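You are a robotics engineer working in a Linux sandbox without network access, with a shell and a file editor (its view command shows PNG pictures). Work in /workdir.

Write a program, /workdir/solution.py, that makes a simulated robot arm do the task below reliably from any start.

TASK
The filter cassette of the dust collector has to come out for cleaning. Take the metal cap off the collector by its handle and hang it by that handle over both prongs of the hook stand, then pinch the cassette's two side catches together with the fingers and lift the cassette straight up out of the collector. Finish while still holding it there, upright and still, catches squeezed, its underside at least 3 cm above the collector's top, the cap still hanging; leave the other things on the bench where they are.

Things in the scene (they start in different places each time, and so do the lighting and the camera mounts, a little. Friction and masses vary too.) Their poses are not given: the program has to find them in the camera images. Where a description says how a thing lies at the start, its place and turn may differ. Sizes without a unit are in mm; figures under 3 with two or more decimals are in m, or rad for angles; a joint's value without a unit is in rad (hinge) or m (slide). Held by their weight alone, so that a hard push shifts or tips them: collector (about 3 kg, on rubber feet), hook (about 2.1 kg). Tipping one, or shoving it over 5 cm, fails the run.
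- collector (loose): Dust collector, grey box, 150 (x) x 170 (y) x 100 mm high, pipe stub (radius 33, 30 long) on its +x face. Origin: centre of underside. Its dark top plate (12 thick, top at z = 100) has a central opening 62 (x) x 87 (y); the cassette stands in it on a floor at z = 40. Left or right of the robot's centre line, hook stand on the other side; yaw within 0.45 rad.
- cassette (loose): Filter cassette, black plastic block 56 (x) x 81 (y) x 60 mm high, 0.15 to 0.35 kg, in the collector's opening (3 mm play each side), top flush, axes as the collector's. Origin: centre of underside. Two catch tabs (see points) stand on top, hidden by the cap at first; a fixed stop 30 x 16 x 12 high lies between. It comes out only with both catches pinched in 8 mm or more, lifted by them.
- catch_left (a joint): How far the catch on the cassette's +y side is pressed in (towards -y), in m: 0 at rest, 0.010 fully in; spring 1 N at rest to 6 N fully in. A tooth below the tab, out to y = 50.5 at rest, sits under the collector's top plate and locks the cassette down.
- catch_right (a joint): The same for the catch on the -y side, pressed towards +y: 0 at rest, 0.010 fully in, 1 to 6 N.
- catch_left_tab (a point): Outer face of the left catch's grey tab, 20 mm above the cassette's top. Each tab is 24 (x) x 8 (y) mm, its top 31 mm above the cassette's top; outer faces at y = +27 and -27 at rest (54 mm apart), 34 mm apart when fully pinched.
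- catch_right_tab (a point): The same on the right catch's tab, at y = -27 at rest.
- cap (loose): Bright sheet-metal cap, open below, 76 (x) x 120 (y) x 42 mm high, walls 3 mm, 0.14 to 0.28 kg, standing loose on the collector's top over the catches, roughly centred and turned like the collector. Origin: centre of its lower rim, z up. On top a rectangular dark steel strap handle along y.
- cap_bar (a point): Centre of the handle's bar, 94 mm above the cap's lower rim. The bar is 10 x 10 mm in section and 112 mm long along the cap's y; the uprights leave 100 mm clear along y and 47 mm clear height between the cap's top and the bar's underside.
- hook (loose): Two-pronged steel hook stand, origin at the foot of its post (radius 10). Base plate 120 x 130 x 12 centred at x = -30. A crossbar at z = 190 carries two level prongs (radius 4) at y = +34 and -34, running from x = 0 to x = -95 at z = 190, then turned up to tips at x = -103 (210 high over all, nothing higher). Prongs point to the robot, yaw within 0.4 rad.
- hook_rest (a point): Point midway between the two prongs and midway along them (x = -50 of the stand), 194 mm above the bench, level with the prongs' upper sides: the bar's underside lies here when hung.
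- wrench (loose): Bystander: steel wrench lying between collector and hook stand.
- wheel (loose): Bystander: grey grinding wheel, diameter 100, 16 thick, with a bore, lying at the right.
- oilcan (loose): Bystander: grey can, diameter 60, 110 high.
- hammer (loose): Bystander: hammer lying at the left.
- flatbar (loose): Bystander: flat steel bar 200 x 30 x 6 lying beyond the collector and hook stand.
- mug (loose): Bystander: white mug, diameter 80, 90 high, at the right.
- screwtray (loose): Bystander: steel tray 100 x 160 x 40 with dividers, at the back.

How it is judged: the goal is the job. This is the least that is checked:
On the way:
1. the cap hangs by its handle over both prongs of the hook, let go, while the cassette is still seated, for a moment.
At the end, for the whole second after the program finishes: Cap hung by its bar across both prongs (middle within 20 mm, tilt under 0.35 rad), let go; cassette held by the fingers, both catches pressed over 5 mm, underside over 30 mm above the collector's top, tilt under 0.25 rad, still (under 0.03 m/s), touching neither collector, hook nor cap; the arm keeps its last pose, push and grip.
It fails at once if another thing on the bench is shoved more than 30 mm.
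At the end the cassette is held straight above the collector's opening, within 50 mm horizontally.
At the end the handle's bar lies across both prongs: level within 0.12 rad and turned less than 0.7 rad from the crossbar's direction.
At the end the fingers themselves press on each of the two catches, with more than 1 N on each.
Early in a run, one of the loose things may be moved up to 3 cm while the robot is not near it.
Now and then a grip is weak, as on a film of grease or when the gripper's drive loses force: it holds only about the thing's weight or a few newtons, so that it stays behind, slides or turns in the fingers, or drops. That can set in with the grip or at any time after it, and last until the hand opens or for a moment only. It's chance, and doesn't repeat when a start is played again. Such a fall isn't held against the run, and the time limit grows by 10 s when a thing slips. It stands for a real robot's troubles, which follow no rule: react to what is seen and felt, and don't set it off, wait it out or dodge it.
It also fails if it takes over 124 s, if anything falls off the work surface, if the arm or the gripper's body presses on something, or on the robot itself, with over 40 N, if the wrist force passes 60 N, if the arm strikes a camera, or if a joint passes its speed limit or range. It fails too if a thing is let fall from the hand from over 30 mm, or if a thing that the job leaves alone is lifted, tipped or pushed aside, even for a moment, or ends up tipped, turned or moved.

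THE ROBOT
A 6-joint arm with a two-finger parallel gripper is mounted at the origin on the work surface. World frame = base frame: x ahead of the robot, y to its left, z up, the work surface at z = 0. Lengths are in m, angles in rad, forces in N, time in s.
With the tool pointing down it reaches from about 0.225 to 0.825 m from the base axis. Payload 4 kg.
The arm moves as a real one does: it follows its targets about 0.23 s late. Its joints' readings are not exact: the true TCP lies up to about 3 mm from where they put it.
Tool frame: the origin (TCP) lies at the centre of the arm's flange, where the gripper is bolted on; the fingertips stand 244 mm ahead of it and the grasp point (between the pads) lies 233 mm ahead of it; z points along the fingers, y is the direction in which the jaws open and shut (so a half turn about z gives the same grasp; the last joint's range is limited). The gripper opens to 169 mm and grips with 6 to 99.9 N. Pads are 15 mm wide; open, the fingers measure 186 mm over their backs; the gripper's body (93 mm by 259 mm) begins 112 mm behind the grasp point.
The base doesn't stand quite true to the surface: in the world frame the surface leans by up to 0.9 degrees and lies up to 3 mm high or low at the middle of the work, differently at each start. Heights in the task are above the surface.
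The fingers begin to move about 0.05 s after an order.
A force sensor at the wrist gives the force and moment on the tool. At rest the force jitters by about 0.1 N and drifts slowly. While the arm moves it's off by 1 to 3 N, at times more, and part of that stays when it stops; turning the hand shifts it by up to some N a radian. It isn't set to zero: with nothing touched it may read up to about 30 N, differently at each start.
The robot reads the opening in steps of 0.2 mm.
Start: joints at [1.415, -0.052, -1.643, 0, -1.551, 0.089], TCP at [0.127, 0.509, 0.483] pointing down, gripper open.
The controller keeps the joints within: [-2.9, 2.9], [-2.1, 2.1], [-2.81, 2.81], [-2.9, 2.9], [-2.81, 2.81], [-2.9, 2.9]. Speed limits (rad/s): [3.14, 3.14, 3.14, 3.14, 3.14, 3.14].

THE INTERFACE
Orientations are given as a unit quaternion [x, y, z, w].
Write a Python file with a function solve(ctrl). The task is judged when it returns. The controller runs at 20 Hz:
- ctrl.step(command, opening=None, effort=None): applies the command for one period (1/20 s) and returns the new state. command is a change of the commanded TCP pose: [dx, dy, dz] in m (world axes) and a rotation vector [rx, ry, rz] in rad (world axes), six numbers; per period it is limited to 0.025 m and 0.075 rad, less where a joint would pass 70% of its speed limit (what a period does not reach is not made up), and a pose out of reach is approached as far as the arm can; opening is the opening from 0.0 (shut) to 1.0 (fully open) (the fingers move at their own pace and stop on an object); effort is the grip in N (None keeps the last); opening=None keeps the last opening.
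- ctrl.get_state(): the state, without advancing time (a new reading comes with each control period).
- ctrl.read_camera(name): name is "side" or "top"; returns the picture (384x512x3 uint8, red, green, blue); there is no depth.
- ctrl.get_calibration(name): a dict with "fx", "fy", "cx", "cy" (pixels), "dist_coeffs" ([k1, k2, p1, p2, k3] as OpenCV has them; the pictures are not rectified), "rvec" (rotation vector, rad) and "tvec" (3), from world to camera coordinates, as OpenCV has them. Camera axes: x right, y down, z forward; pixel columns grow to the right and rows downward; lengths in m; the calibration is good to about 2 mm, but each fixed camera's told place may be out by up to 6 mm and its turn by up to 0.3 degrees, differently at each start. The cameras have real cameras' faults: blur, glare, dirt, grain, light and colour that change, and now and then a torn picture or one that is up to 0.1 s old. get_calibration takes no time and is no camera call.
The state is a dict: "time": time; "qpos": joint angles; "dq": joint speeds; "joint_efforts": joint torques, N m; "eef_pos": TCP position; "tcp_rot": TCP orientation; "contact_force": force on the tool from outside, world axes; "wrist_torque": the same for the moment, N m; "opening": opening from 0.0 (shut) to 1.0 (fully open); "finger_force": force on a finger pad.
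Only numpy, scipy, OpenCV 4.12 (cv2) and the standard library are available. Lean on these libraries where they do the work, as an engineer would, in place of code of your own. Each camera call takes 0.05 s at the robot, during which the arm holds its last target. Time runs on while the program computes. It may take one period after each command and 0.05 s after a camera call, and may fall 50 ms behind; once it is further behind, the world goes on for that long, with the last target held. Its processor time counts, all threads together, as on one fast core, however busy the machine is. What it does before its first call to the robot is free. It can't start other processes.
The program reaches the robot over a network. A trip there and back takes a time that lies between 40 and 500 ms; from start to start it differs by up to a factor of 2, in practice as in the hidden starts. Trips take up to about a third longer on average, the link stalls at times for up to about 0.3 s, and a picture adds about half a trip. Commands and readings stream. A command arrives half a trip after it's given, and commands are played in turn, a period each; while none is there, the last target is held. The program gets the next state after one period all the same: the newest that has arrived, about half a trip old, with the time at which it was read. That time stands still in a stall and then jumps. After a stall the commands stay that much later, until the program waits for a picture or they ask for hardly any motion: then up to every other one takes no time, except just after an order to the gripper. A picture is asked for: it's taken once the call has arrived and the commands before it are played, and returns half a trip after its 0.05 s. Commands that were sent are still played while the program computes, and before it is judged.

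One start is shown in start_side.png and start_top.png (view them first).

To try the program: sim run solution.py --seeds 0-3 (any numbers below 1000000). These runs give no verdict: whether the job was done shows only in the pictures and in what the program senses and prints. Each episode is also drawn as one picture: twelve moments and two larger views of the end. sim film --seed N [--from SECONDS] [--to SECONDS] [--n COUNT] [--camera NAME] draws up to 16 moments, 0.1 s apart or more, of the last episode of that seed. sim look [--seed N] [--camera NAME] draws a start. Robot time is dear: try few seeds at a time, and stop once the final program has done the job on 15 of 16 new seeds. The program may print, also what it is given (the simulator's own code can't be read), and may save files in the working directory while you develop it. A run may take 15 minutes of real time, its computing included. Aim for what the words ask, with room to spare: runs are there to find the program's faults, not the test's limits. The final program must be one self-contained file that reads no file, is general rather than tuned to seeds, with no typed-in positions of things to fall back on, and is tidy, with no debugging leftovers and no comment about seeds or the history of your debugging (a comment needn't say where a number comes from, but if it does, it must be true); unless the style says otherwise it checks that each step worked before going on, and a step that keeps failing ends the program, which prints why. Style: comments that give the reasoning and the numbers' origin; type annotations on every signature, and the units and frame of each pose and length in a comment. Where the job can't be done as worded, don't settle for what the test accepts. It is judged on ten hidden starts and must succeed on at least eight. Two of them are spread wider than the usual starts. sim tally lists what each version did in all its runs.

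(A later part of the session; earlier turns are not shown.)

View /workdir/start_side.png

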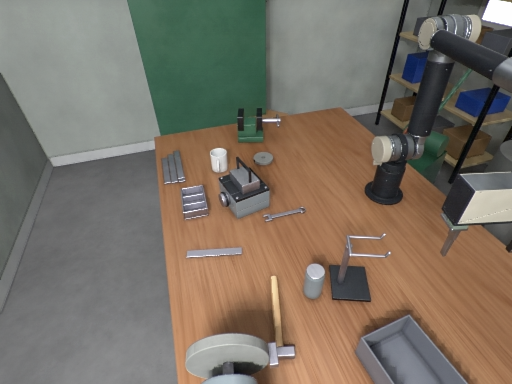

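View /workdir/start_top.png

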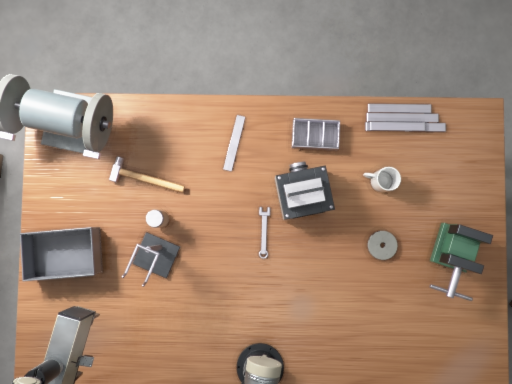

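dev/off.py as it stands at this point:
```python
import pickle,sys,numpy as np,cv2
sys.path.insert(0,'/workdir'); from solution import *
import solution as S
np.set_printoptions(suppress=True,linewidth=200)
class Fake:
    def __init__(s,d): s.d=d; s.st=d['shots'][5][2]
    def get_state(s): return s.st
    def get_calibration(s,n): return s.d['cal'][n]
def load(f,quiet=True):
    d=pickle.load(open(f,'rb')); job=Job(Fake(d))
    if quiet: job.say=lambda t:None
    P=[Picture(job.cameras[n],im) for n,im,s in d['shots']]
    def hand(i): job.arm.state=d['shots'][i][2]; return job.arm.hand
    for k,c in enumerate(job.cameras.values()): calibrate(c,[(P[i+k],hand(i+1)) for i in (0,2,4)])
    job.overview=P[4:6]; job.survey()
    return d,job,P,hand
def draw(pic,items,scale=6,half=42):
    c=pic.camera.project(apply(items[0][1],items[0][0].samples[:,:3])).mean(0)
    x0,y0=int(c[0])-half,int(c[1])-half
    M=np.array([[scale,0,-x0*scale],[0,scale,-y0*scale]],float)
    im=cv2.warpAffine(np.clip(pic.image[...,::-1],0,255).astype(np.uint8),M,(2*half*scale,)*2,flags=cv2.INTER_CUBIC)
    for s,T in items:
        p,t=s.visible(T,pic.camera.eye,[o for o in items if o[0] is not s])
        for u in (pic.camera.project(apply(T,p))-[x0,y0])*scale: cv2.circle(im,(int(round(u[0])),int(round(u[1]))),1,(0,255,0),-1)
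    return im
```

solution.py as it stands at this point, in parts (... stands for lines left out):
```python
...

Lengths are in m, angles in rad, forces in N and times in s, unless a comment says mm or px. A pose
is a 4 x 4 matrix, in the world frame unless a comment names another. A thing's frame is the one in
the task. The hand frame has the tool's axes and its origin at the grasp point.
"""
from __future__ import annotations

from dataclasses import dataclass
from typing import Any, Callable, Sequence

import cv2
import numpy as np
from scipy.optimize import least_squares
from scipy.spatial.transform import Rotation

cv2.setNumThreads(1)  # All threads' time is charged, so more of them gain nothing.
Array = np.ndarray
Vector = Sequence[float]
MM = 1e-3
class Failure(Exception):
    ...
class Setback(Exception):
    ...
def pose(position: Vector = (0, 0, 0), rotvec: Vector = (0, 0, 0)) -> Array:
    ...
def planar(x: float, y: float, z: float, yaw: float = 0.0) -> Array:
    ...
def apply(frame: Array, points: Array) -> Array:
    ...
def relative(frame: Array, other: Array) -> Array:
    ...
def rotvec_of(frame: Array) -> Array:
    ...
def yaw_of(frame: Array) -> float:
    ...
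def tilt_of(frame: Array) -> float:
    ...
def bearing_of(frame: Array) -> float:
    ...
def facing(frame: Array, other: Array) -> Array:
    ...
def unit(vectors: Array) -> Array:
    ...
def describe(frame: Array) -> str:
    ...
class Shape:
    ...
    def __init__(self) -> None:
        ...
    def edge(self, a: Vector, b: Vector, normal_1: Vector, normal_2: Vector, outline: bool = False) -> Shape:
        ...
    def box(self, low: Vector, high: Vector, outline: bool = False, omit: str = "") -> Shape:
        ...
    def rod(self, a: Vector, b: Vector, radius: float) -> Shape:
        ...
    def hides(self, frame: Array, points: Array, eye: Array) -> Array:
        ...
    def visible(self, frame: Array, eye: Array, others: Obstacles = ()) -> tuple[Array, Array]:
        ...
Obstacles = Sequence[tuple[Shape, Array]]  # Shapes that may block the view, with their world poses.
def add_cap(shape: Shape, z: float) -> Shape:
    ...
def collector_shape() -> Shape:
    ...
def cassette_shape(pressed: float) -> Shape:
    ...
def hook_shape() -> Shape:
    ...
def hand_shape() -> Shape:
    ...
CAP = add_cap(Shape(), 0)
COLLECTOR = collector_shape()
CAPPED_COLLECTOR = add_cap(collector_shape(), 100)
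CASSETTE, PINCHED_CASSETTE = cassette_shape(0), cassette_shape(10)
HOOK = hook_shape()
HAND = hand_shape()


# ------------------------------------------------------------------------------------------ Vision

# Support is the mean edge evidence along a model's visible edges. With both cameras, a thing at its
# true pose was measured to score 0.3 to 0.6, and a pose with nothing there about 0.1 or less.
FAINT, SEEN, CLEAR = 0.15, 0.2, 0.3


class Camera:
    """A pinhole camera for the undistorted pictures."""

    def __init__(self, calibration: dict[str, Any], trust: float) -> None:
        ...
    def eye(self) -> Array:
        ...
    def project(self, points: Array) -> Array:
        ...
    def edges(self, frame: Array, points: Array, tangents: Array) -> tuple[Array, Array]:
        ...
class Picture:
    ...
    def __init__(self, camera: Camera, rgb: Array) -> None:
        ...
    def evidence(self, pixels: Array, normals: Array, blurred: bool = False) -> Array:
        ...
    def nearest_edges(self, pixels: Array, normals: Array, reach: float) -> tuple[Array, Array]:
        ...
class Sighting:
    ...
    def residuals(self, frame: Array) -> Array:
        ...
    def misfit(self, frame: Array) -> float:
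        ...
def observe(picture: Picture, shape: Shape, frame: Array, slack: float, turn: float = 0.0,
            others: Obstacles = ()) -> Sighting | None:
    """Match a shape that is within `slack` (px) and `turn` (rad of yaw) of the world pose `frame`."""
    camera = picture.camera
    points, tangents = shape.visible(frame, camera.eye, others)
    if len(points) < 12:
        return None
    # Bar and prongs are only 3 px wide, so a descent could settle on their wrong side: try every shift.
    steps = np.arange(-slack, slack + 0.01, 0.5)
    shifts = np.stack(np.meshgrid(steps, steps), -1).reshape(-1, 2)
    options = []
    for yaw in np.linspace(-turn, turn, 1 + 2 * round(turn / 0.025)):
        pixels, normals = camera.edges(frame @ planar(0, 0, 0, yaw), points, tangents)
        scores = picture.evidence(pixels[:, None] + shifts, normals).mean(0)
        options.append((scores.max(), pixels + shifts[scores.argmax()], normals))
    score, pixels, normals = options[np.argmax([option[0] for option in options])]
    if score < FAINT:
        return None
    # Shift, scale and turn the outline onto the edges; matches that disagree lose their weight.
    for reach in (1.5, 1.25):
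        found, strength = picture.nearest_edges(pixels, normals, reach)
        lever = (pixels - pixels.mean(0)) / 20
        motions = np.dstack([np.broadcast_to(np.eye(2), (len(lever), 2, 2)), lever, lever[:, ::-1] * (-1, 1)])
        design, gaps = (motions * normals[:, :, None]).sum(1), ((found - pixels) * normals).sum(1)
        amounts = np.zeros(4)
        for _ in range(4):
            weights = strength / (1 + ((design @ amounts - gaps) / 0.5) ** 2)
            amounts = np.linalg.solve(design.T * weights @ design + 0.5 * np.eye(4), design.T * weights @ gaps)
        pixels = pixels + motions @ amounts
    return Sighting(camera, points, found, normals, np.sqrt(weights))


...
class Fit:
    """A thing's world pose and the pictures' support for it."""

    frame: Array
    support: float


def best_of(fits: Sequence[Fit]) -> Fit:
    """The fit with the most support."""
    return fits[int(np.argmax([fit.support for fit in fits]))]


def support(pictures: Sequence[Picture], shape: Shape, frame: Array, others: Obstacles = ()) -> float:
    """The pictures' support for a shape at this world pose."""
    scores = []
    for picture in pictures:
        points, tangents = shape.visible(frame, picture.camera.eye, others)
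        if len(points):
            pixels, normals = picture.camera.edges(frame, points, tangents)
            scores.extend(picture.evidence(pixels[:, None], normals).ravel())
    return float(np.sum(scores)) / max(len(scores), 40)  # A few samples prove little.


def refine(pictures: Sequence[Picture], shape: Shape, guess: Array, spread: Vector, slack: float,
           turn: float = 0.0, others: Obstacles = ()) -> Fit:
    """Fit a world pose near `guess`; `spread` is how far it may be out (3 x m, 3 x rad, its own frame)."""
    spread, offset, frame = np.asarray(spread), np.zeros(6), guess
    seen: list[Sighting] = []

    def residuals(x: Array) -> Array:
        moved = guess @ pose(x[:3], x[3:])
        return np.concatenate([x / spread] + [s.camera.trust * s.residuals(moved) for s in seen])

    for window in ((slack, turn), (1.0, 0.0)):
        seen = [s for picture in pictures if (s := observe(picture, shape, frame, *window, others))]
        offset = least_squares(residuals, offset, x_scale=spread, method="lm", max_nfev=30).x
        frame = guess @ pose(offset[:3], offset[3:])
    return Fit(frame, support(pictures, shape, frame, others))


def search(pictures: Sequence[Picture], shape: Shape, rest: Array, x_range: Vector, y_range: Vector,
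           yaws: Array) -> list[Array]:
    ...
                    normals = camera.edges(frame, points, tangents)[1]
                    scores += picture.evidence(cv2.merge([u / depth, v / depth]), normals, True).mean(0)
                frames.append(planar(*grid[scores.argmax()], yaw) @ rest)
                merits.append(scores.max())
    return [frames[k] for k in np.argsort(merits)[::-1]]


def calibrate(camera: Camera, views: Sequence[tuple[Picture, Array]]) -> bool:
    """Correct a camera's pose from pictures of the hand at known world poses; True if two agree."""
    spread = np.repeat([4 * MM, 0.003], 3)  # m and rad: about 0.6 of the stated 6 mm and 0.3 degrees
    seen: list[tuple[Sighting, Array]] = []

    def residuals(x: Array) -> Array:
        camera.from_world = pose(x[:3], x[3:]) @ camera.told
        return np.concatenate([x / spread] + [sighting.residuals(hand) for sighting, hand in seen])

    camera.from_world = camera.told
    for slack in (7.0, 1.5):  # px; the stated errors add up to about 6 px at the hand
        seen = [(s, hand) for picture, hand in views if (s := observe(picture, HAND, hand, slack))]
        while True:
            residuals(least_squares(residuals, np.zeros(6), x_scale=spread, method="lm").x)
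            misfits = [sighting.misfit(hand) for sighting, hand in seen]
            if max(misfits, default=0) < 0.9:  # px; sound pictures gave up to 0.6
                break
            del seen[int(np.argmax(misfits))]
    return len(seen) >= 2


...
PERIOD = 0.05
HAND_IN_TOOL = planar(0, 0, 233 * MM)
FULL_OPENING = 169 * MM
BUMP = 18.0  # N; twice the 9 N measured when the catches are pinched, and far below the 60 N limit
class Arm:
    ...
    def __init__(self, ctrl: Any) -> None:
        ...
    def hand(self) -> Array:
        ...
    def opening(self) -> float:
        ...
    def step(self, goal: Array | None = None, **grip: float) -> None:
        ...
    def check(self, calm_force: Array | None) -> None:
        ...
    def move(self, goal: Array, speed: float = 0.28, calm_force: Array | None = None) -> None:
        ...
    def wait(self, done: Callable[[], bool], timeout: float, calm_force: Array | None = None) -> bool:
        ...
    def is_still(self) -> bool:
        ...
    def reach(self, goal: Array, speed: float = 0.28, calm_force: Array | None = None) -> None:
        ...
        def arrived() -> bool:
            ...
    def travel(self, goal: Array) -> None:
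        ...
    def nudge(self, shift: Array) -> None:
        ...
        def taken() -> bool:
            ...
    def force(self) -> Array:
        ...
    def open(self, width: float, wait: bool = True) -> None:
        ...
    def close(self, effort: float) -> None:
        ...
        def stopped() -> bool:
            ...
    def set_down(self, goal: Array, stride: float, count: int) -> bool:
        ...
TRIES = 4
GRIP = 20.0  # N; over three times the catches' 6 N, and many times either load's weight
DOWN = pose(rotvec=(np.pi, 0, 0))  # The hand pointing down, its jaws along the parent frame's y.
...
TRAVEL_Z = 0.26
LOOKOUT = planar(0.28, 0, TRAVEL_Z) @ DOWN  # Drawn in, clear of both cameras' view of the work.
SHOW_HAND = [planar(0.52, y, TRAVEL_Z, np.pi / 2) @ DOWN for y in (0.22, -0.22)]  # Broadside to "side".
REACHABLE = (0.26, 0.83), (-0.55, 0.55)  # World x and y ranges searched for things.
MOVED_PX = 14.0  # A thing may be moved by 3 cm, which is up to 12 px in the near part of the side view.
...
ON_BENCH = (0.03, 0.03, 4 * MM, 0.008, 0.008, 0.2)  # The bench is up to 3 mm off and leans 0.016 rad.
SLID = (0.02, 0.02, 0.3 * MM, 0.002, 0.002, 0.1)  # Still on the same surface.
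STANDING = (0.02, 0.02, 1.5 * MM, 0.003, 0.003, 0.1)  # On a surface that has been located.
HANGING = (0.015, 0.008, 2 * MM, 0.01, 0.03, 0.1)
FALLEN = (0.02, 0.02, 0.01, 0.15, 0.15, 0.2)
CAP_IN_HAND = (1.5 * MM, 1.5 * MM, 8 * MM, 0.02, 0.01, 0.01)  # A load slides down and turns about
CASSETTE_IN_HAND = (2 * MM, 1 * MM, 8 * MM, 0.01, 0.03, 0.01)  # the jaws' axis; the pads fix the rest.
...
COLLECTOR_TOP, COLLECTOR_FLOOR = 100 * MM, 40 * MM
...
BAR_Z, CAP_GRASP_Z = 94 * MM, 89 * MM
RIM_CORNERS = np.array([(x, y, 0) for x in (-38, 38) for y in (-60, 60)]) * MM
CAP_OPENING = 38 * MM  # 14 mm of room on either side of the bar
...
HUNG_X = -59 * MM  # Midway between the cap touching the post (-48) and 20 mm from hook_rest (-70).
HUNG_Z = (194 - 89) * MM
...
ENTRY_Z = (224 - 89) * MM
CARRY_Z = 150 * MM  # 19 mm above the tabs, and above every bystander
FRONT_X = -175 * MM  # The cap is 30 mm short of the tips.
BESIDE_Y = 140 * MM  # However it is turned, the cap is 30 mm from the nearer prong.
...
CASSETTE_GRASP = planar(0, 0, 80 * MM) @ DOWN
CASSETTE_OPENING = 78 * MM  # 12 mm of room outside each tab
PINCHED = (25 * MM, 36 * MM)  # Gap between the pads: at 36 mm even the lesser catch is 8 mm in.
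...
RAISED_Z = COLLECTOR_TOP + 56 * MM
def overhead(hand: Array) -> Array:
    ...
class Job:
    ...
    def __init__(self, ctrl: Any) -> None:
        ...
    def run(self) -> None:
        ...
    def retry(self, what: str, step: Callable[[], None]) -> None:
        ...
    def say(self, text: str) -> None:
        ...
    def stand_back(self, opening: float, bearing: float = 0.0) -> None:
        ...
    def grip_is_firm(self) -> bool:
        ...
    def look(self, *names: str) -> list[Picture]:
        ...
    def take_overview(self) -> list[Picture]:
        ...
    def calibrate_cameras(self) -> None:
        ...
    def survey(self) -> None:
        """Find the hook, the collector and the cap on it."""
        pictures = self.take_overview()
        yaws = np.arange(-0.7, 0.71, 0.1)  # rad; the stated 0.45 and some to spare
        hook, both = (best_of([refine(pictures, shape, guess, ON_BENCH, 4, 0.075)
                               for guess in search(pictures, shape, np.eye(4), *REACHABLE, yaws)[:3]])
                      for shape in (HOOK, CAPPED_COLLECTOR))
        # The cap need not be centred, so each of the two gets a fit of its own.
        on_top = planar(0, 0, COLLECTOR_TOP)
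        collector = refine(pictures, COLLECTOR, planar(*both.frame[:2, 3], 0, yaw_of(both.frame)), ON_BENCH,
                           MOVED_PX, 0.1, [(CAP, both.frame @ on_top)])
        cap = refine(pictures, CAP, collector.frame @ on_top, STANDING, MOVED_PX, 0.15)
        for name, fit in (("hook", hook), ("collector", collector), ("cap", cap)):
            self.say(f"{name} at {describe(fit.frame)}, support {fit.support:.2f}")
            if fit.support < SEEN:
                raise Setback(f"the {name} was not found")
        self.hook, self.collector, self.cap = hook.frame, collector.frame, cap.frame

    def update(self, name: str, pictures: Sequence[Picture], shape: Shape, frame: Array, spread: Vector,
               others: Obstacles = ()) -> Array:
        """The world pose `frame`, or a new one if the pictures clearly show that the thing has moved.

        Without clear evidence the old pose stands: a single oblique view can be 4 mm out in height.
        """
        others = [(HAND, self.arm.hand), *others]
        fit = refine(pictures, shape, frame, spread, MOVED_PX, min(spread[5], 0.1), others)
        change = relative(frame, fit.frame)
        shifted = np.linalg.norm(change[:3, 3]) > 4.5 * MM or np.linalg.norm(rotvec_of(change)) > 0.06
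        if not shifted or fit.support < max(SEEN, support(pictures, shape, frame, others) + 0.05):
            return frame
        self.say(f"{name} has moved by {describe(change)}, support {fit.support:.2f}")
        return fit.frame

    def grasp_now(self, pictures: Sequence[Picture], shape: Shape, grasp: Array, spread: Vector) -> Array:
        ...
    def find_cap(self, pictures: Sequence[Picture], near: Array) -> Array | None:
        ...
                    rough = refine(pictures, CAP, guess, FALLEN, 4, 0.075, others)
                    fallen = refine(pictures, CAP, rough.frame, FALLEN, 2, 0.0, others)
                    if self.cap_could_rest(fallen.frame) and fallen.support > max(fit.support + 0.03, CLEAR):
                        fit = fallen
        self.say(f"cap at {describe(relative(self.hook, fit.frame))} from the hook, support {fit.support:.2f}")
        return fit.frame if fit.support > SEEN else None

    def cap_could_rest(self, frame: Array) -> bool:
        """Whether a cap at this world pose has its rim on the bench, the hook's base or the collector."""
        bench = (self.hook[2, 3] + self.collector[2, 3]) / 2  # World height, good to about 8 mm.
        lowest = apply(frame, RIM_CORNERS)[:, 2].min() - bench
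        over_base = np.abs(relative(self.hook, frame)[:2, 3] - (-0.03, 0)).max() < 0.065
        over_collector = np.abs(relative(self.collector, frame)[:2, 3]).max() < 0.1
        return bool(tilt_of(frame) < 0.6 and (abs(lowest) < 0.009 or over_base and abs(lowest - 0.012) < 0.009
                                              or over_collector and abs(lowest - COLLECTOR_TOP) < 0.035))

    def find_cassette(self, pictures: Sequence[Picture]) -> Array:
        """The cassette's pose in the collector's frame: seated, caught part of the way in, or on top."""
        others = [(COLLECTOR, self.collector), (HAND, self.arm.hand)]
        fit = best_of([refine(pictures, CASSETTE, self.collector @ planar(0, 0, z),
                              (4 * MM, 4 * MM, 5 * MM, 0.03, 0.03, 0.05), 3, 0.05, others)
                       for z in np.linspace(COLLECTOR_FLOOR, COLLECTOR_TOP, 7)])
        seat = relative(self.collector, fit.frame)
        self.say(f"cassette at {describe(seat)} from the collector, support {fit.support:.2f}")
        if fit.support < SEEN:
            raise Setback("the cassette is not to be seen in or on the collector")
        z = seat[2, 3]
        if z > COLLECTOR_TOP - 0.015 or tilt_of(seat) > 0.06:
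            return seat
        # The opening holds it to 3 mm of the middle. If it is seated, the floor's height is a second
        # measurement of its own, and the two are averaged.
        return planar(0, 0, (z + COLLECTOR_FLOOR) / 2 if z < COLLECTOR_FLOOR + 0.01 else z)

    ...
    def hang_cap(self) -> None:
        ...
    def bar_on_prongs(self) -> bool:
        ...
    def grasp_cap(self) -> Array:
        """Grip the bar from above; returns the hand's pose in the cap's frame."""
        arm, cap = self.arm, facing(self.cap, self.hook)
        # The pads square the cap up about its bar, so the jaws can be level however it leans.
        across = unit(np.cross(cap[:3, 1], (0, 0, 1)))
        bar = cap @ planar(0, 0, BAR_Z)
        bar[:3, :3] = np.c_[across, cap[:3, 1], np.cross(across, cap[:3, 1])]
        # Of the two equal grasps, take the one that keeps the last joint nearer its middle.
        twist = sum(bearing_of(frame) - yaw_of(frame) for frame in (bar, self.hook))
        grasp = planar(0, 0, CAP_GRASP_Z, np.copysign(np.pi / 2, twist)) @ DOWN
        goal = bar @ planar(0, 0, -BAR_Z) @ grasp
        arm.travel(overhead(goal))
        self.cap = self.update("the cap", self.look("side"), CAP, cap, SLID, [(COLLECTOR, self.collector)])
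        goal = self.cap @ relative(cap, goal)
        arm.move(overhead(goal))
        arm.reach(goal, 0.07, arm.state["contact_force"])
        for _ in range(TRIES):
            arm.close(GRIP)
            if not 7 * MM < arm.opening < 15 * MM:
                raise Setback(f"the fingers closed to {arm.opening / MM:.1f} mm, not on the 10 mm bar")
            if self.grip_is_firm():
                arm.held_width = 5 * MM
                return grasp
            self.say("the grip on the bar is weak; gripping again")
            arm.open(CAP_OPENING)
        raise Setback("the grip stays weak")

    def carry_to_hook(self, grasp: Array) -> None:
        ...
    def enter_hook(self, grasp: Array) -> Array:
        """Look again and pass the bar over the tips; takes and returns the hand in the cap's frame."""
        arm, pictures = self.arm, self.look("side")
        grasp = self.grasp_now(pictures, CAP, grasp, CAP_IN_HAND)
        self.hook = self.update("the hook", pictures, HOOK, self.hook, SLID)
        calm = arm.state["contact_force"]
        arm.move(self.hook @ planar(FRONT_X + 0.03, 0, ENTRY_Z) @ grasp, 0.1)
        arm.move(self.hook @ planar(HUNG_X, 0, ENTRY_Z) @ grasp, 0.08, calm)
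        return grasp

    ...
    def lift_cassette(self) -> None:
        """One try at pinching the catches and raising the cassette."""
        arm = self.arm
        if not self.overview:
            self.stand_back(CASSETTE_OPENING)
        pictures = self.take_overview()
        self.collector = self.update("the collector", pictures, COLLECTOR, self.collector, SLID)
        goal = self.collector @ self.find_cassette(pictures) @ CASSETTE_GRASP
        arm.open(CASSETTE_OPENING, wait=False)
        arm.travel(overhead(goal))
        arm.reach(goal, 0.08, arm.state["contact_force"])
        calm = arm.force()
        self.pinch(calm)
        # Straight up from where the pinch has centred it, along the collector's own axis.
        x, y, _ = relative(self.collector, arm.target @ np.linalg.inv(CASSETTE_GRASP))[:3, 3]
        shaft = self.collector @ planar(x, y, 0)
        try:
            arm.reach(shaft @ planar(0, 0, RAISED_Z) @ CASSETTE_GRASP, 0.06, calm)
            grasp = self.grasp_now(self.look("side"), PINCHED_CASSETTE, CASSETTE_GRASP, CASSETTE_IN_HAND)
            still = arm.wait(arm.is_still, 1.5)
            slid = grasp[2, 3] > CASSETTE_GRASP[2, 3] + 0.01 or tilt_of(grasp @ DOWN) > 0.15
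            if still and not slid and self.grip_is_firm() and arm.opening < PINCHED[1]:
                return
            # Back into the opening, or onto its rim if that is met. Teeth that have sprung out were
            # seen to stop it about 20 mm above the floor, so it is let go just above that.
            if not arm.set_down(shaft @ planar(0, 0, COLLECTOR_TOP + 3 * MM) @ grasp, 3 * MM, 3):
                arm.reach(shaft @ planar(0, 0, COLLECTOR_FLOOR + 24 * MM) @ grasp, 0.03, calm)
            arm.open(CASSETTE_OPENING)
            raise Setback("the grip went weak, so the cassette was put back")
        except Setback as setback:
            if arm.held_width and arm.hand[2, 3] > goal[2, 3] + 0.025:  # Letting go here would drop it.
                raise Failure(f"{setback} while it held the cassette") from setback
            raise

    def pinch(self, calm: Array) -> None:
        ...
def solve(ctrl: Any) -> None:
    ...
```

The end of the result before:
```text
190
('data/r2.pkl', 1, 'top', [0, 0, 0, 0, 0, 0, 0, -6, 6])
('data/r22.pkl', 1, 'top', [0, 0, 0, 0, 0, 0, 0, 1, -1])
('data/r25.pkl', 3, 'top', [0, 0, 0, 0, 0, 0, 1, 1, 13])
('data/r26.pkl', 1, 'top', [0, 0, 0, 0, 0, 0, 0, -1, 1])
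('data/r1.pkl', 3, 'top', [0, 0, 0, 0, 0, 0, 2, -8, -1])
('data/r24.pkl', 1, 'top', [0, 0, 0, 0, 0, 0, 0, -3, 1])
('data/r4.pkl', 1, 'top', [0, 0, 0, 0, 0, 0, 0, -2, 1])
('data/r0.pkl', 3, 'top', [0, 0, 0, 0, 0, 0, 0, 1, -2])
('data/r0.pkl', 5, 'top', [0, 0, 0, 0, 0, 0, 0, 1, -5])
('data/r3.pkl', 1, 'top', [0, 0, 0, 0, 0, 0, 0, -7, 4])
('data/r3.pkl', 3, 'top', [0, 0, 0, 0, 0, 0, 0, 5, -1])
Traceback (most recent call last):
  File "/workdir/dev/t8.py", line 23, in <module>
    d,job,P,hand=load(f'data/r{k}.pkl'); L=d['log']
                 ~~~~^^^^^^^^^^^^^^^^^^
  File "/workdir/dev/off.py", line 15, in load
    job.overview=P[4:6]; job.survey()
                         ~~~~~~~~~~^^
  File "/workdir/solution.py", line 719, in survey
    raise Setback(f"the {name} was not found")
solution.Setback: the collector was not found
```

```bash
cd /workdir/dev; wc -l ../solution.py; cat > t11.py <<'E'
from off import *
import glob
for f in sorted(glob.glob('data/r*.pkl')):
    print(f)
    try: load(f,False)
    except Setback as e: print('FAIL',e)
E
python3 t11.py | grep -v hook
```

```text
959 ../solution.py
data/r0.pkl
 12.5 s  collector at (435.6, 143.9, 5.4) mm, yaw -0.43, tilt 0.00, support 0.49
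 12.5 s  cap at (435.3, 148.9, 105.0) mm, yaw -0.39, tilt 0.00, support 0.63
data/r1.pkl
 11.2 s  collector at (465.0, -138.0, 3.5) mm, yaw 0.41, tilt 0.00, support 0.46
 11.2 s  cap at (468.5, -140.8, 102.9) mm, yaw 0.36, tilt 0.00, support 0.49
data/r11.pkl
 11.3 s  collector at (393.3, 283.3, -5.6) mm, yaw -0.43, tilt 0.00, support 0.43
 11.3 s  cap at (392.3, 285.6, 94.3) mm, yaw -0.41, tilt 0.00, support 0.50
data/r2.pkl
 13.4 s  collector at (596.1, 158.0, 2.5) mm, yaw -0.37, tilt 0.00, support 0.47
 13.4 s  cap at (598.4, 156.9, 101.9) mm, yaw -0.31, tilt 0.00, support 0.57
data/r20.pkl
 11.4 s  collector at (429.7, -309.1, -0.3) mm, yaw 0.01, tilt 0.00, support 0.39
 11.4 s  cap at (427.6, -312.3, 100.4) mm, yaw 0.06, tilt 0.00, support 0.47
data/r21.pkl
 12.2 s  collector at (602.9, 114.5, 3.2) mm, yaw -0.37, tilt 0.00, support 0.48
 12.2 s  cap at (605.8, 120.3, 102.8) mm, yaw -0.40, tilt 0.00, support 0.52
data/r22.pkl
 13.3 s  collector at (650.4, -162.9, 0.2) mm, yaw 0.15, tilt 0.00, support 0.41
 13.3 s  cap at (651.6, -166.9, 100.9) mm, yaw 0.13, tilt 0.00, support 0.45
data/r23.pkl
 10.8 s  collector at (704.9, 177.9, 19.4) mm, yaw -0.30, tilt 0.01, support 0.16
FAIL the collector was not found
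data/r24.pkl
 11.4 s  collector at (601.6, -123.2, -0.8) mm, yaw 0.01, tilt 0.00, support 0.45
 11.4 s  cap at (600.4, -116.8, 99.7) mm, yaw -0.05, tilt 0.00, support 0.52
data/r25.pkl
 13.1 s  collector at (558.6, 253.3, 0.5) mm, yaw -0.12, tilt 0.00, support 0.45
 13.1 s  cap at (560.3, 248.3, 99.6) mm, yaw -0.11, tilt 0.00, support 0.55
data/r26.pkl
 11.8 s  collector at (548.5, 283.3, 0.9) mm, yaw 0.19, tilt 0.00, support 0.49
 11.8 s  cap at (549.4, 279.7, 100.4) mm, yaw 0.19, tilt 0.00, support 0.52
data/r27.pkl
 12.9 s  collector at (670.2, -113.2, 2.2) mm, yaw -0.15, tilt 0.00, support 0.51
 12.9 s  cap at (671.6, -115.6, 102.6) mm, yaw -0.13, tilt 0.00, support 0.54
data/r3.pkl
 12.0 s  collector at (474.0, -120.1, -0.2) mm, yaw 0.07, tilt 0.00, support 0.38
 12.0 s  cap at (472.7, -118.8, 98.9) mm, yaw 0.05, tilt 0.00, support 0.51
data/r4.pkl
 11.3 s  collector at (574.4, 281.4, 2.9) mm, yaw -0.38, tilt 0.00, support 0.46
 11.3 s  cap at (579.8, 288.7, 102.5) mm, yaw -0.32, tilt 0.00, support 0.58
data/r8.pkl
 11.4 s  collector at (534.8, 296.6, 0.5) mm, yaw 0.24, tilt 0.00, support 0.39
 11.4 s  cap at (534.4, 302.7, 100.7) mm, yaw 0.23, tilt 0.00, support 0.50
data/r9.pkl
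 12.2 s  collector at (625.9, -126.8, -0.7) mm, yaw 0.25, tilt 0.00, support 0.50
 12.2 s  cap at (627.0, -117.9, 99.2) mm, yaw 0.23, tilt 0.00, support 0.49
```

```bash
cd /workdir; grep -n "^def \|^class \|    def " solution.py | awk -F'[ (]+' '{print $1,$2,$3}' | tr '\n' ';'; sed -n 560,700p solution.py
```

```text
30:class Failure Exception):;34:class Setback Exception):;40:def pose position:;48:def planar x:;53:def apply frame:;58:def relative frame:;63:def rotvec_of frame:;68:def yaw_of frame:;73:def tilt_of frame:;78:def bearing_of frame:;83:def facing frame:;88:def unit vectors:;93:def describe frame:;101:class Shape: ;104: def __init__;110: def edge;119: def box;131: def rod;140: def hides;151: def visible;166:def add_cap shape:;174:def collector_shape );179:def cassette_shape pressed:;188:def hook_shape );197:def hand_shape );226:class Camera: ;229: def __init__;239: def eye;243: def project;248: def edges;255:class Picture: ;258: def __init__;272: def evidence;279: def nearest_edges;297:class Sighting: ;306: def residuals;311: def misfit;316:def observe picture:;349:class Fit: ;356:def best_of fits:;361:def support pictures:;372:def refine pictures:;378: def residuals;389:def search pictures:;414:def calibrate camera:;419: def residuals;443:class Arm: ;446: def __init__;453: def hand;458: def opening;462: def step;469: def check;483: def move;496: def wait;507: def is_still;511: def reach;513: def arrived;521: def travel;526: def nudge;530: def taken;537: def force;545: def open;552: def close;556: def stopped;563: def set_down;632:def overhead hand:;637:class Job: ;640: def __init__;649: def run;656: def retry;665: def say;669: def stand_back;675: def grip_is_firm;681: def look;687: def take_overview;692: def calibrate_cameras;704: def survey;722: def update;737: def grasp_now;742: def find_cap;765: def cap_could_rest;774: def find_cassette;793: def hang_cap;827: def bar_on_prongs;833: def grasp_cap;860: def carry_to_hook;884: def enter_hook;896: def lift_cassette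;930: def pinch;952:def solve ctrl:;        self.step(opening=0.0, effort=effort)
        self.wait(stopped, 2.5)

    def set_down(self, goal: Array, stride: float, count: int) -> bool:
        """Lower a load to the hand's world pose `goal`, then in strides (m); True once it rests.

        The arm is stiff (about 8 N/mm was measured) and its readings come late, so the force is read
        at rest after each stride. 1.2 N is just under the weight of the lightest load; after the
        longer first move, 4 N allows for the error that motion leaves in the sensor.
        """
        up, before = -goal[:3, 2], self.state["contact_force"]
        self.move(goal, 0.04)
        self.wait(lambda: self.is_still() and (self.hand[:3, 3] - goal[:3, 3]) @ up < 4 * MM, 1.5)
        free = self.force()
        if (free - before) @ up > 4.0:
            return True
        for _ in range(count):
            self.nudge(-stride * up)
            if (self.force() - free) @ up > 1.2:
                return True
        return False


# --------------------------------------------------------------------------------------------- Job

TRIES = 4
GRIP = 20.0  # N; over three times the catches' 6 N, and many times either load's weight
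DOWN = pose(rotvec=(np.pi, 0, 0))  # The hand pointing down, its jaws along the parent frame's y.

# World poses of the hand. At this height the fingertips pass 39 mm above the hook, the tallest thing.
TRAVEL_Z = 0.26
LOOKOUT = planar(0.28, 0, TRAVEL_Z) @ DOWN  # Drawn in, clear of both cameras' view of the work.
SHOW_HAND = [planar(0.52, y, TRAVEL_Z, np.pi / 2) @ DOWN for y in (0.22, -0.22)]  # Broadside to "side".
REACHABLE = (0.26, 0.83), (-0.55, 0.55)  # World x and y ranges searched for things.
MOVED_PX = 14.0  # A thing may be moved by 3 cm, which is up to 12 px in the near part of the side view.

# How far a pose may be from its guess: x, y, z (m) and turns about them (rad), in the thing's frame.
ON_BENCH = (0.03, 0.03, 4 * MM, 0.008, 0.008, 0.2)  # The bench is up to 3 mm off and leans 0.016 rad.
SLID = (0.02, 0.02, 0.3 * MM, 0.002, 0.002, 0.1)  # Still on the same surface.
STANDING = (0.02, 0.02, 1.5 * MM, 0.003, 0.003, 0.1)  # On a surface that has been located.
HANGING = (0.015, 0.008, 2 * MM, 0.01, 0.03, 0.1)
FALLEN = (0.02, 0.02, 0.01, 0.15, 0.15, 0.2)
CAP_IN_HAND = (1.5 * MM, 1.5 * MM, 8 * MM, 0.02, 0.01, 0.01)  # A load slides down and turns about
CASSETTE_IN_HAND = (2 * MM, 1 * MM, 8 * MM, 0.01, 0.03, 0.01)  # the jaws' axis; the pads fix the rest.

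# Heights in the collector's frame, from the task.
COLLECTOR_TOP, COLLECTOR_FLOOR = 100 * MM, 40 * MM

# In the cap's frame. The bar is held 5 mm deeper than the pads' middle, 16 mm from the fingertips.
BAR_Z, CAP_GRASP_Z = 94 * MM, 89 * MM
RIM_CORNERS = np.array([(x, y, 0) for x in (-38, 38) for y in (-60, 60)]) * MM
CAP_OPENING = 38 * MM  # 14 mm of room on either side of the bar

# Places of the cap's origin in the hook's frame; the bar's underside is 89 mm above that origin.
HUNG_X = -59 * MM  # Midway between the cap touching the post (-48) and 20 mm from hook_rest (-70).
HUNG_Z = (194 - 89) * MM
# The bar passes the tips from 210 mm up, and the cap's top passes under the prongs up to 233 mm.
# A little above the middle leaves more room for the bar to slide down in the fingers.
ENTRY_Z = (224 - 89) * MM
CARRY_Z = 150 * MM  # 19 mm above the tabs, and above every bystander
FRONT_X = -175 * MM  # The cap is 30 mm short of the tips.
BESIDE_Y = 140 * MM  # However it is turned, the cap is 30 mm from the nearer prong.

# The hand in the cassette's frame: the tabs reach from 60 to 91 mm, and the fingertips stay at 69 mm.
CASSETTE_GRASP = planar(0, 0, 80 * MM) @ DOWN
CASSETTE_OPENING = 78 * MM  # 12 mm of room outside each tab
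PINCHED = (25 * MM, 36 * MM)  # Gap between the pads: at 36 mm even the lesser catch is 8 mm in.
# The cassette's underside at the end, in the collector's frame. A cassette that slid 22 mm would be
# out of the fingers, so one that is still in them is more than the 30 mm asked for above the top.
RAISED_Z = COLLECTOR_TOP + 56 * MM


def overhead(hand: Array) -> Array:
    """The hand's world pose at travel height, straight above or below the world pose given."""
    return planar(0, 0, TRAVEL_Z - hand[2, 3]) @ hand


class Job:
    """The steps of the task."""

    def __init__(self, ctrl: Any) -> None:
        self.ctrl = ctrl
        self.arm = Arm(ctrl)
        # Seen from the side, glints and mirrored wood displace the metal's edges, so it counts half.
        self.cameras = {name: Camera(ctrl.get_calibration(name), trust)
                        for name, trust in (("side", 0.5), ("top", 1.0))}
        self.collector = self.hook = self.cap = np.eye(4)  # World poses as last seen; set by survey().
        self.overview: list[Picture] = []  # Pictures from the lookout, left for the next step to use.

    def run(self) -> None:
        """The whole job."""
        self.retry("calibrating the cameras", self.calibrate_cameras)
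        self.retry("finding the things", self.survey)
        self.retry("hanging the cap", self.hang_cap)
        self.retry("lifting the cassette", self.lift_cassette)

    def retry(self, what: str, step: Callable[[], None]) -> None:
        """Run a step until it passes without a setback."""
        for attempt in range(1, TRIES + 1):
            try:
                return step()
            except Setback as setback:
                self.say(f"{what}, try {attempt}: {setback}")
        raise Failure(f"{what} failed {TRIES} times")

    def say(self, text: str) -> None:
        """Log a line."""
        print(f"{self.arm.state['time']:5.1f} s  {text}")

    def stand_back(self, opening: float, bearing: float = 0.0) -> None:
        """Open to this gap (m), rise, and go to the lookout, swung round the base by `bearing` (rad)."""
        self.arm.open(opening)
        self.arm.move(overhead(self.arm.target))
        self.arm.travel(planar(0, 0, 0, bearing) @ LOOKOUT)

    def grip_is_firm(self) -> bool:
        """Whether the pads press with most of the force that was asked for."""
        return self.arm.state["finger_force"] > 0.75 * GRIP

    # Seeing

    def look(self, *names: str) -> list[Picture]:
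        """Pictures from these cameras, or from both."""
        images = {name: self.ctrl.read_camera(name) for name in names or self.cameras}
        self.arm.state = self.ctrl.get_state()
        return [Picture(self.cameras[name], image) for name, image in images.items()]

    def take_overview(self) -> list[Picture]:
        """The pictures that the last step left, or else new ones."""
        pictures, self.overview = self.overview or self.look(), []
        return pictures

    def calibrate_cameras(self) -> None:
        """Show the hand on both sides of the work and at the lookout, and fit the cameras to it."""
        self.arm.open(CAP_OPENING, wait=False)
        views = []
        for goal in (*SHOW_HAND, LOOKOUT):
            self.arm.travel(goal)
            self.overview = self.look()
            views += [(picture, self.arm.hand) for picture in self.overview]
        for name, camera in self.cameras.items():
```

```bash
cd /workdir; python3 - <<'E'
s=open('solution.py').read()
def rep(a,b):
    global s
    assert s.count(a)==1,(s.count(a),a); s=s.replace(a,b)
rep('''def calibrate(camera''','''def nearby(pictures: Sequence[Picture], shape: Shape, frame: Array) -> list[Array]:
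    """Guesses at the world pose of a thing that was at `frame` and may have been slid by 3 cm."""
    x, y = frame[:2, 3]
    return [frame] + search(pictures, shape, planar(-x, -y, 0) @ frame, (x - 0.04, x + 0.041),
                            (y - 0.04, y + 0.041), np.linspace(-0.2, 0.2, 7))[:2]


def locate(pictures: Sequence[Picture], shape: Shape, guesses: Sequence[Array], spread: Vector,
           others: Obstacles = ()) -> Fit:
    """The best of the fits that start from these world poses, each good to about 3 px and 0.05 rad."""
    fits = [refine(pictures, shape, guess, spread, others) for guess in guesses]
    return max(fits, key=attrgetter("support"))


def calibrate(camera''')
a=s.index("def best_of("); b=s.index("def support(")
s=s[:a]+s[b:]
rep("from dataclasses import dataclass\n","from dataclasses import dataclass\nfrom operator import attrgetter\n")
rep('''guess: Array, spread: Vector, slack: float,
           turn: float = 0.0, others: Obstacles = ()) -> Fit:''','''guess: Array, spread: Vector, others: Obstacles) -> Fit:''')
rep("    for window in ((slack, turn), (1.0, 0.0)):\n","    for slack, turn in ((3.5, min(spread[5], 0.075)), (1.0, 0.0)):\n")
rep("observe(picture, shape, frame, *window, others)","observe(picture, shape, frame, slack, turn, others)")
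rep('''    for yaw in np.linspace(-turn, turn, 1 + 2 * round(turn / 0.025)):
''','''    for yaw in 0.025 * np.arange(-round(turn / 0.025), round(turn / 0.025) + 1):
''')
rep("MOVED_PX = 14.0  # A thing may be moved by 3 cm, which is up to 12 px in the near part of the side view.\n","")
a=s.index("        hook, both = ("); b=s.index("        for name, fit in ((\"hook\"")
s=s[:a]+'''        hook, both = (locate(pictures, shape, search(pictures, shape, np.eye(4), *REACHABLE, yaws)[:3], ON_BENCH)
                      for shape in (HOOK, CAPPED_COLLECTOR))
        # The cap need not be centred, so each of the two gets a fit of its own.
        on_top, guess = planar(0, 0, COLLECTOR_TOP), planar(*both.frame[:2, 3], 0, yaw_of(both.frame))
        collector = locate(pictures, COLLECTOR, nearby(pictures, COLLECTOR, guess), ON_BENCH,
                           [(CAP, both.frame @ on_top)])
        cap = locate(pictures, CAP, nearby(pictures, CAP, collector.frame @ on_top), STANDING)
'''+s[b:]
a=s.index("    def update("); b=s.index("    def cap_could_rest(")
s=s[:a]+'''    def update(self, name: str, pictures: Sequence[Picture], shape: Shape, guesses: Sequence[Array],
               spread: Vector) -> Array:
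        """The first of these world poses, unless the pictures clearly show that the thing has left it.

        Without clear evidence the old pose stands: a single oblique view can be 4 mm out in height.
        """
        old, others = guesses[0], [(HAND, self.arm.hand)]
        fit = locate(pictures, shape, guesses, spread, others)
        change = relative(old, fit.frame)
        shifted = np.linalg.norm(change[:3, 3]) > 4.5 * MM or np.linalg.norm(rotvec_of(change)) > 0.06
        if not shifted or fit.support < max(SEEN, support(pictures, shape, old, others) + 0.05):
            return old
        self.say(f"{name} is off by {describe(change)}, support {fit.support:.2f}")
        return fit.frame

    def pose_now(self, name: str, pictures: Sequence[Picture], shape: Shape, frame: Array) -> Array:
        """The world pose of a thing that was at `frame` and may have been slid since."""
        return self.update(name, pictures, shape, nearby(pictures, shape, frame), SLID)

    def grasp_now(self, pictures: Sequence[Picture], shape: Shape, grasp: Array, spread: Vector) -> Array:
        """The hand's pose in its load's frame, which was `grasp` unless the load has slid down."""
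        hand = self.arm.hand
        guesses = [hand @ planar(0, 0, slide) @ np.linalg.inv(grasp) for slide in (0, 14 * MM)]
        return relative(self.update("the load", pictures, shape, guesses, spread), hand)

    def find_cap(self, pictures: Sequence[Picture], near: Array) -> Array | None:
        """The cap's world pose: hung, still where it was, or fallen around `near` (world, m)."""
        others = [(COLLECTOR, self.collector), (HAND, self.arm.hand)]
        along_prongs = [self.hook @ planar(HUNG_X + dx, 0, HUNG_Z) for dx in (0, -0.015, -0.03)]
        fit = locate(pictures, CAP, along_prongs, HANGING, others)
        if fit.support < SEEN:
            fit = locate(pictures, CAP, [self.cap], STANDING, others)
            # A fallen cap stands on the bench or the collector, or leans on the hook's base or the tabs.
            upright = [planar(0, 0, self.collector[2, 3] + z) for z in (0, COLLECTOR_TOP)]
            leaning = [pose((0, 0, rest[2, 3] + rise), lean) for rest, rise in zip(upright, (8 * MM, 20 * MM))
                       for lean in ((0.3, 0, 0), (-0.3, 0, 0), (0, 0.35, 0), (0, -0.35, 0))]
            area = [(middle - 0.14, middle + 0.14) for middle in near[:2]]
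            for rest in upright + leaning:
                if fit.support > CERTAIN:
                    break
                guesses = search(pictures, CAP, rest, *area, np.arange(0, np.pi, 0.13))[:2]
                rough = locate(pictures, CAP, guesses, FALLEN, others)
                fallen = locate(pictures, CAP, [rough.frame], FALLEN, others)
                # A fit with all six freedoms finds some support anywhere, so more is asked of it.
                if self.cap_could_rest(fallen.frame) and fallen.support > max(fit.support + 0.03, CLEAR):
                    fit = fallen
        self.say(f"cap at {describe(relative(self.hook, fit.frame))} from the hook, support {fit.support:.2f}")
        return fit.frame if fit.support > SEEN else None

'''+s[b:]
rep("FAINT, SEEN, CLEAR = 0.15, 0.2, 0.3","FAINT, SEEN, CLEAR, CERTAIN = 0.15, 0.2, 0.3, 0.4")
rep('''        fit = best_of([refine(pictures, CASSETTE, self.collector @ planar(0, 0, z),
                              (4 * MM, 4 * MM, 5 * MM, 0.03, 0.03, 0.05), 3, 0.05, others)
                       for z in np.linspace(COLLECTOR_FLOOR, COLLECTOR_TOP, 7)])
''','''        guesses = [self.collector @ planar(0, 0, z) for z in np.linspace(COLLECTOR_FLOOR, COLLECTOR_TOP, 7)]
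        fit = locate(pictures, CASSETTE, guesses, IN_OPENING, others)
''')
rep("FALLEN = (0.02","IN_OPENING = (4 * MM, 4 * MM, 5 * MM, 0.03, 0.03, 0.05)\nFALLEN = (0.02")
rep('''self.update("the cap", self.look("side"), CAP, cap, SLID, [(COLLECTOR, self.collector)])''','''self.pose_now("the cap", self.look("side"), CAP, cap)''')
rep('''self.update("the hook", pictures, HOOK, self.hook, SLID)''','''self.pose_now("the hook", pictures, HOOK, self.hook)''')
rep('''self.update("the collector", pictures, COLLECTOR, self.collector, SLID)''','''self.pose_now("the collector", pictures, COLLECTOR, self.collector)''')
open('solution.py','w').write(s)
E
cd dev; cat > t12.py <<'E'
from off import *
import glob,time
rng=np.random.default_rng(0)
for f in sorted(glob.glob('data/r*.pkl')):
    t=time.process_time(); d,job,P,hand=load(f); t=time.process_time()-t
    out=[]
    # stale poses 3 cm off must be recovered; true ones must stand
    for name,sh,T,idx in(('cap',CAP,job.cap,[6]),('hook',HOOK,job.hook,[7]),('col',COLLECTOR,job.collector,[8,9])):
        if name!='cap' and d['shots'][9][0]!='top': continue
        hand(idx[0]); pp=[P[i] for i in idx]; e=[]
        for k in range(4):
            a=rng.uniform(0,6.3); r=(0,0.03,0.02,0.008)[k]
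            G=T@planar(r*np.cos(a),r*np.sin(a),0,rng.uniform(-.1,.1)*(k>0)); e.append(round(np.linalg.norm(relative(T,job.pose_now(name,pp,sh,G))[:3,3])*1e3,1))
        out.append((name,*map(float,e)))
    print(f,describe(job.collector),round(t,2),out)
E
python3 t12.py
```

```text
data/r0.pkl (435.6, 143.9, 5.4) mm, yaw -0.43, tilt 0.00 1.81 [('cap', 0.0, 1.1, 1.5, 1.1)]
data/r1.pkl (465.0, -138.0, 3.5) mm, yaw 0.41, tilt 0.00 1.71 [('cap', 0.0, 2.5, 2.5, 2.5)]
data/r11.pkl (393.3, 283.3, -5.6) mm, yaw -0.43, tilt 0.00 1.68 [('cap', 0.0, 1.0, 0.8, 0.7), ('hook', 0.0, 0.9, 0.9, 0.8), ('col', 0.0, 0.1, 0.1, 0.1)]
data/r2.pkl (596.1, 158.0, 2.5) mm, yaw -0.37, tilt 0.00 1.7 [('cap', 0.0, 2.5, 2.4, 2.1), ('hook', 0.0, 1.1, 1.3, 1.0), ('col', 0.0, 0.3, 0.2, 0.3)]
data/r20.pkl (429.7, -309.1, -0.3) mm, yaw 0.01, tilt 0.00 1.7 [('cap', 0.0, 3.7, 3.6, 3.9), ('hook', 0.0, 1.1, 1.0, 1.1), ('col', 0.0, 1.5, 1.4, 1.6)]
data/r21.pkl (602.9, 114.5, 3.2) mm, yaw -0.37, tilt 0.00 1.71 [('cap', 0.0, 2.5, 2.4, 2.2), ('hook', 0.0, 0.9, 1.3, 0.9), ('col', 0.0, 1.2, 1.1, 1.2)]
data/r22.pkl (650.4, -162.9, 0.2) mm, yaw 0.15, tilt 0.00 1.21 [('cap', 0.0, 2.2, 2.9, 2.9), ('hook', 0.0, 1.8, 1.8, 1.8), ('col', 0.0, 3.8, 0.1, 0.1)]
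data/r23.pkl (662.2, 173.1, 4.3) mm, yaw -0.35, tilt 0.00 1.22 [('cap', 0.0, 2.4, 1.8, 2.4), ('hook', 0.0, 0.8, 0.9, 1.0), ('col', 0.0, 0.2, 0.2, 0.2)]
data/r24.pkl (601.6, -123.2, -0.8) mm, yaw 0.01, tilt 0.00 1.21 [('cap', 0.0, 4.9, 6.0, 5.0), ('hook', 0.0, 1.9, 1.8, 1.8), ('col', 0.0, 0.2, 0.4, 0.6)]
data/r25.pkl (558.6, 253.3, 0.5) mm, yaw -0.12, tilt 0.00 1.22 [('cap', 0.0, 1.2, 1.0, 1.2), ('hook', 0.0, 1.1, 1.2, 0.7), ('col', 0.0, 0.1, 0.1, 0.1)]
data/r26.pkl (548.5, 283.3, 0.9) mm, yaw 0.19, tilt 0.00 1.22 [('cap', 0.0, 0.5, 0.5, 0.6), ('hook', 0.0, 0.4, 0.2, 0.3), ('col', 0.0, 0.1, 0.1, 0.1)]
data/r27.pkl (670.2, -113.2, 2.2) mm, yaw -0.15, tilt 0.00 1.2 [('cap', 0.0, 2.1, 2.3, 2.3), ('hook', 0.0, 1.4, 1.3, 1.3), ('col', 0.0, 0.1, 0.1, 0.1)]
data/r3.pkl (474.0, -120.1, -0.2) mm, yaw 0.07, tilt 0.00 1.25 [('cap', 0.0, 2.0, 1.3, 1.7), ('hook', 0.0, 0.2, 0.1, 0.1), ('col', 0.0, 0.3, 0.2, 0.3)]
data/r4.pkl (574.4, 281.4, 2.9) mm, yaw -0.38, tilt 0.00 1.21 [('cap', 0.0, 1.4, 1.3, 1.5), ('hook', 0.0, 1.6, 1.6, 1.9), ('col', 0.0, 0.7, 0.6, 0.7)]
data/r8.pkl (534.8, 296.6, 0.6) mm, yaw 0.24, tilt 0.00 1.22 [('cap', 0.0, 0.7, 0.6, 0.6), ('hook', 0.0, 1.1, 1.1, 1.1), ('col', 0.0, 0.5, 0.5, 0.5)]
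data/r9.pkl (625.9, -126.8, -0.7) mm, yaw 0.25, tilt 0.00 1.25 [('cap', 0.0, 1.1, 0.9, 0.8), ('hook', 0.0, 0.9, 0.9, 0.9), ('col', 0.0, 0.1, 0.1, 0.1)]
```

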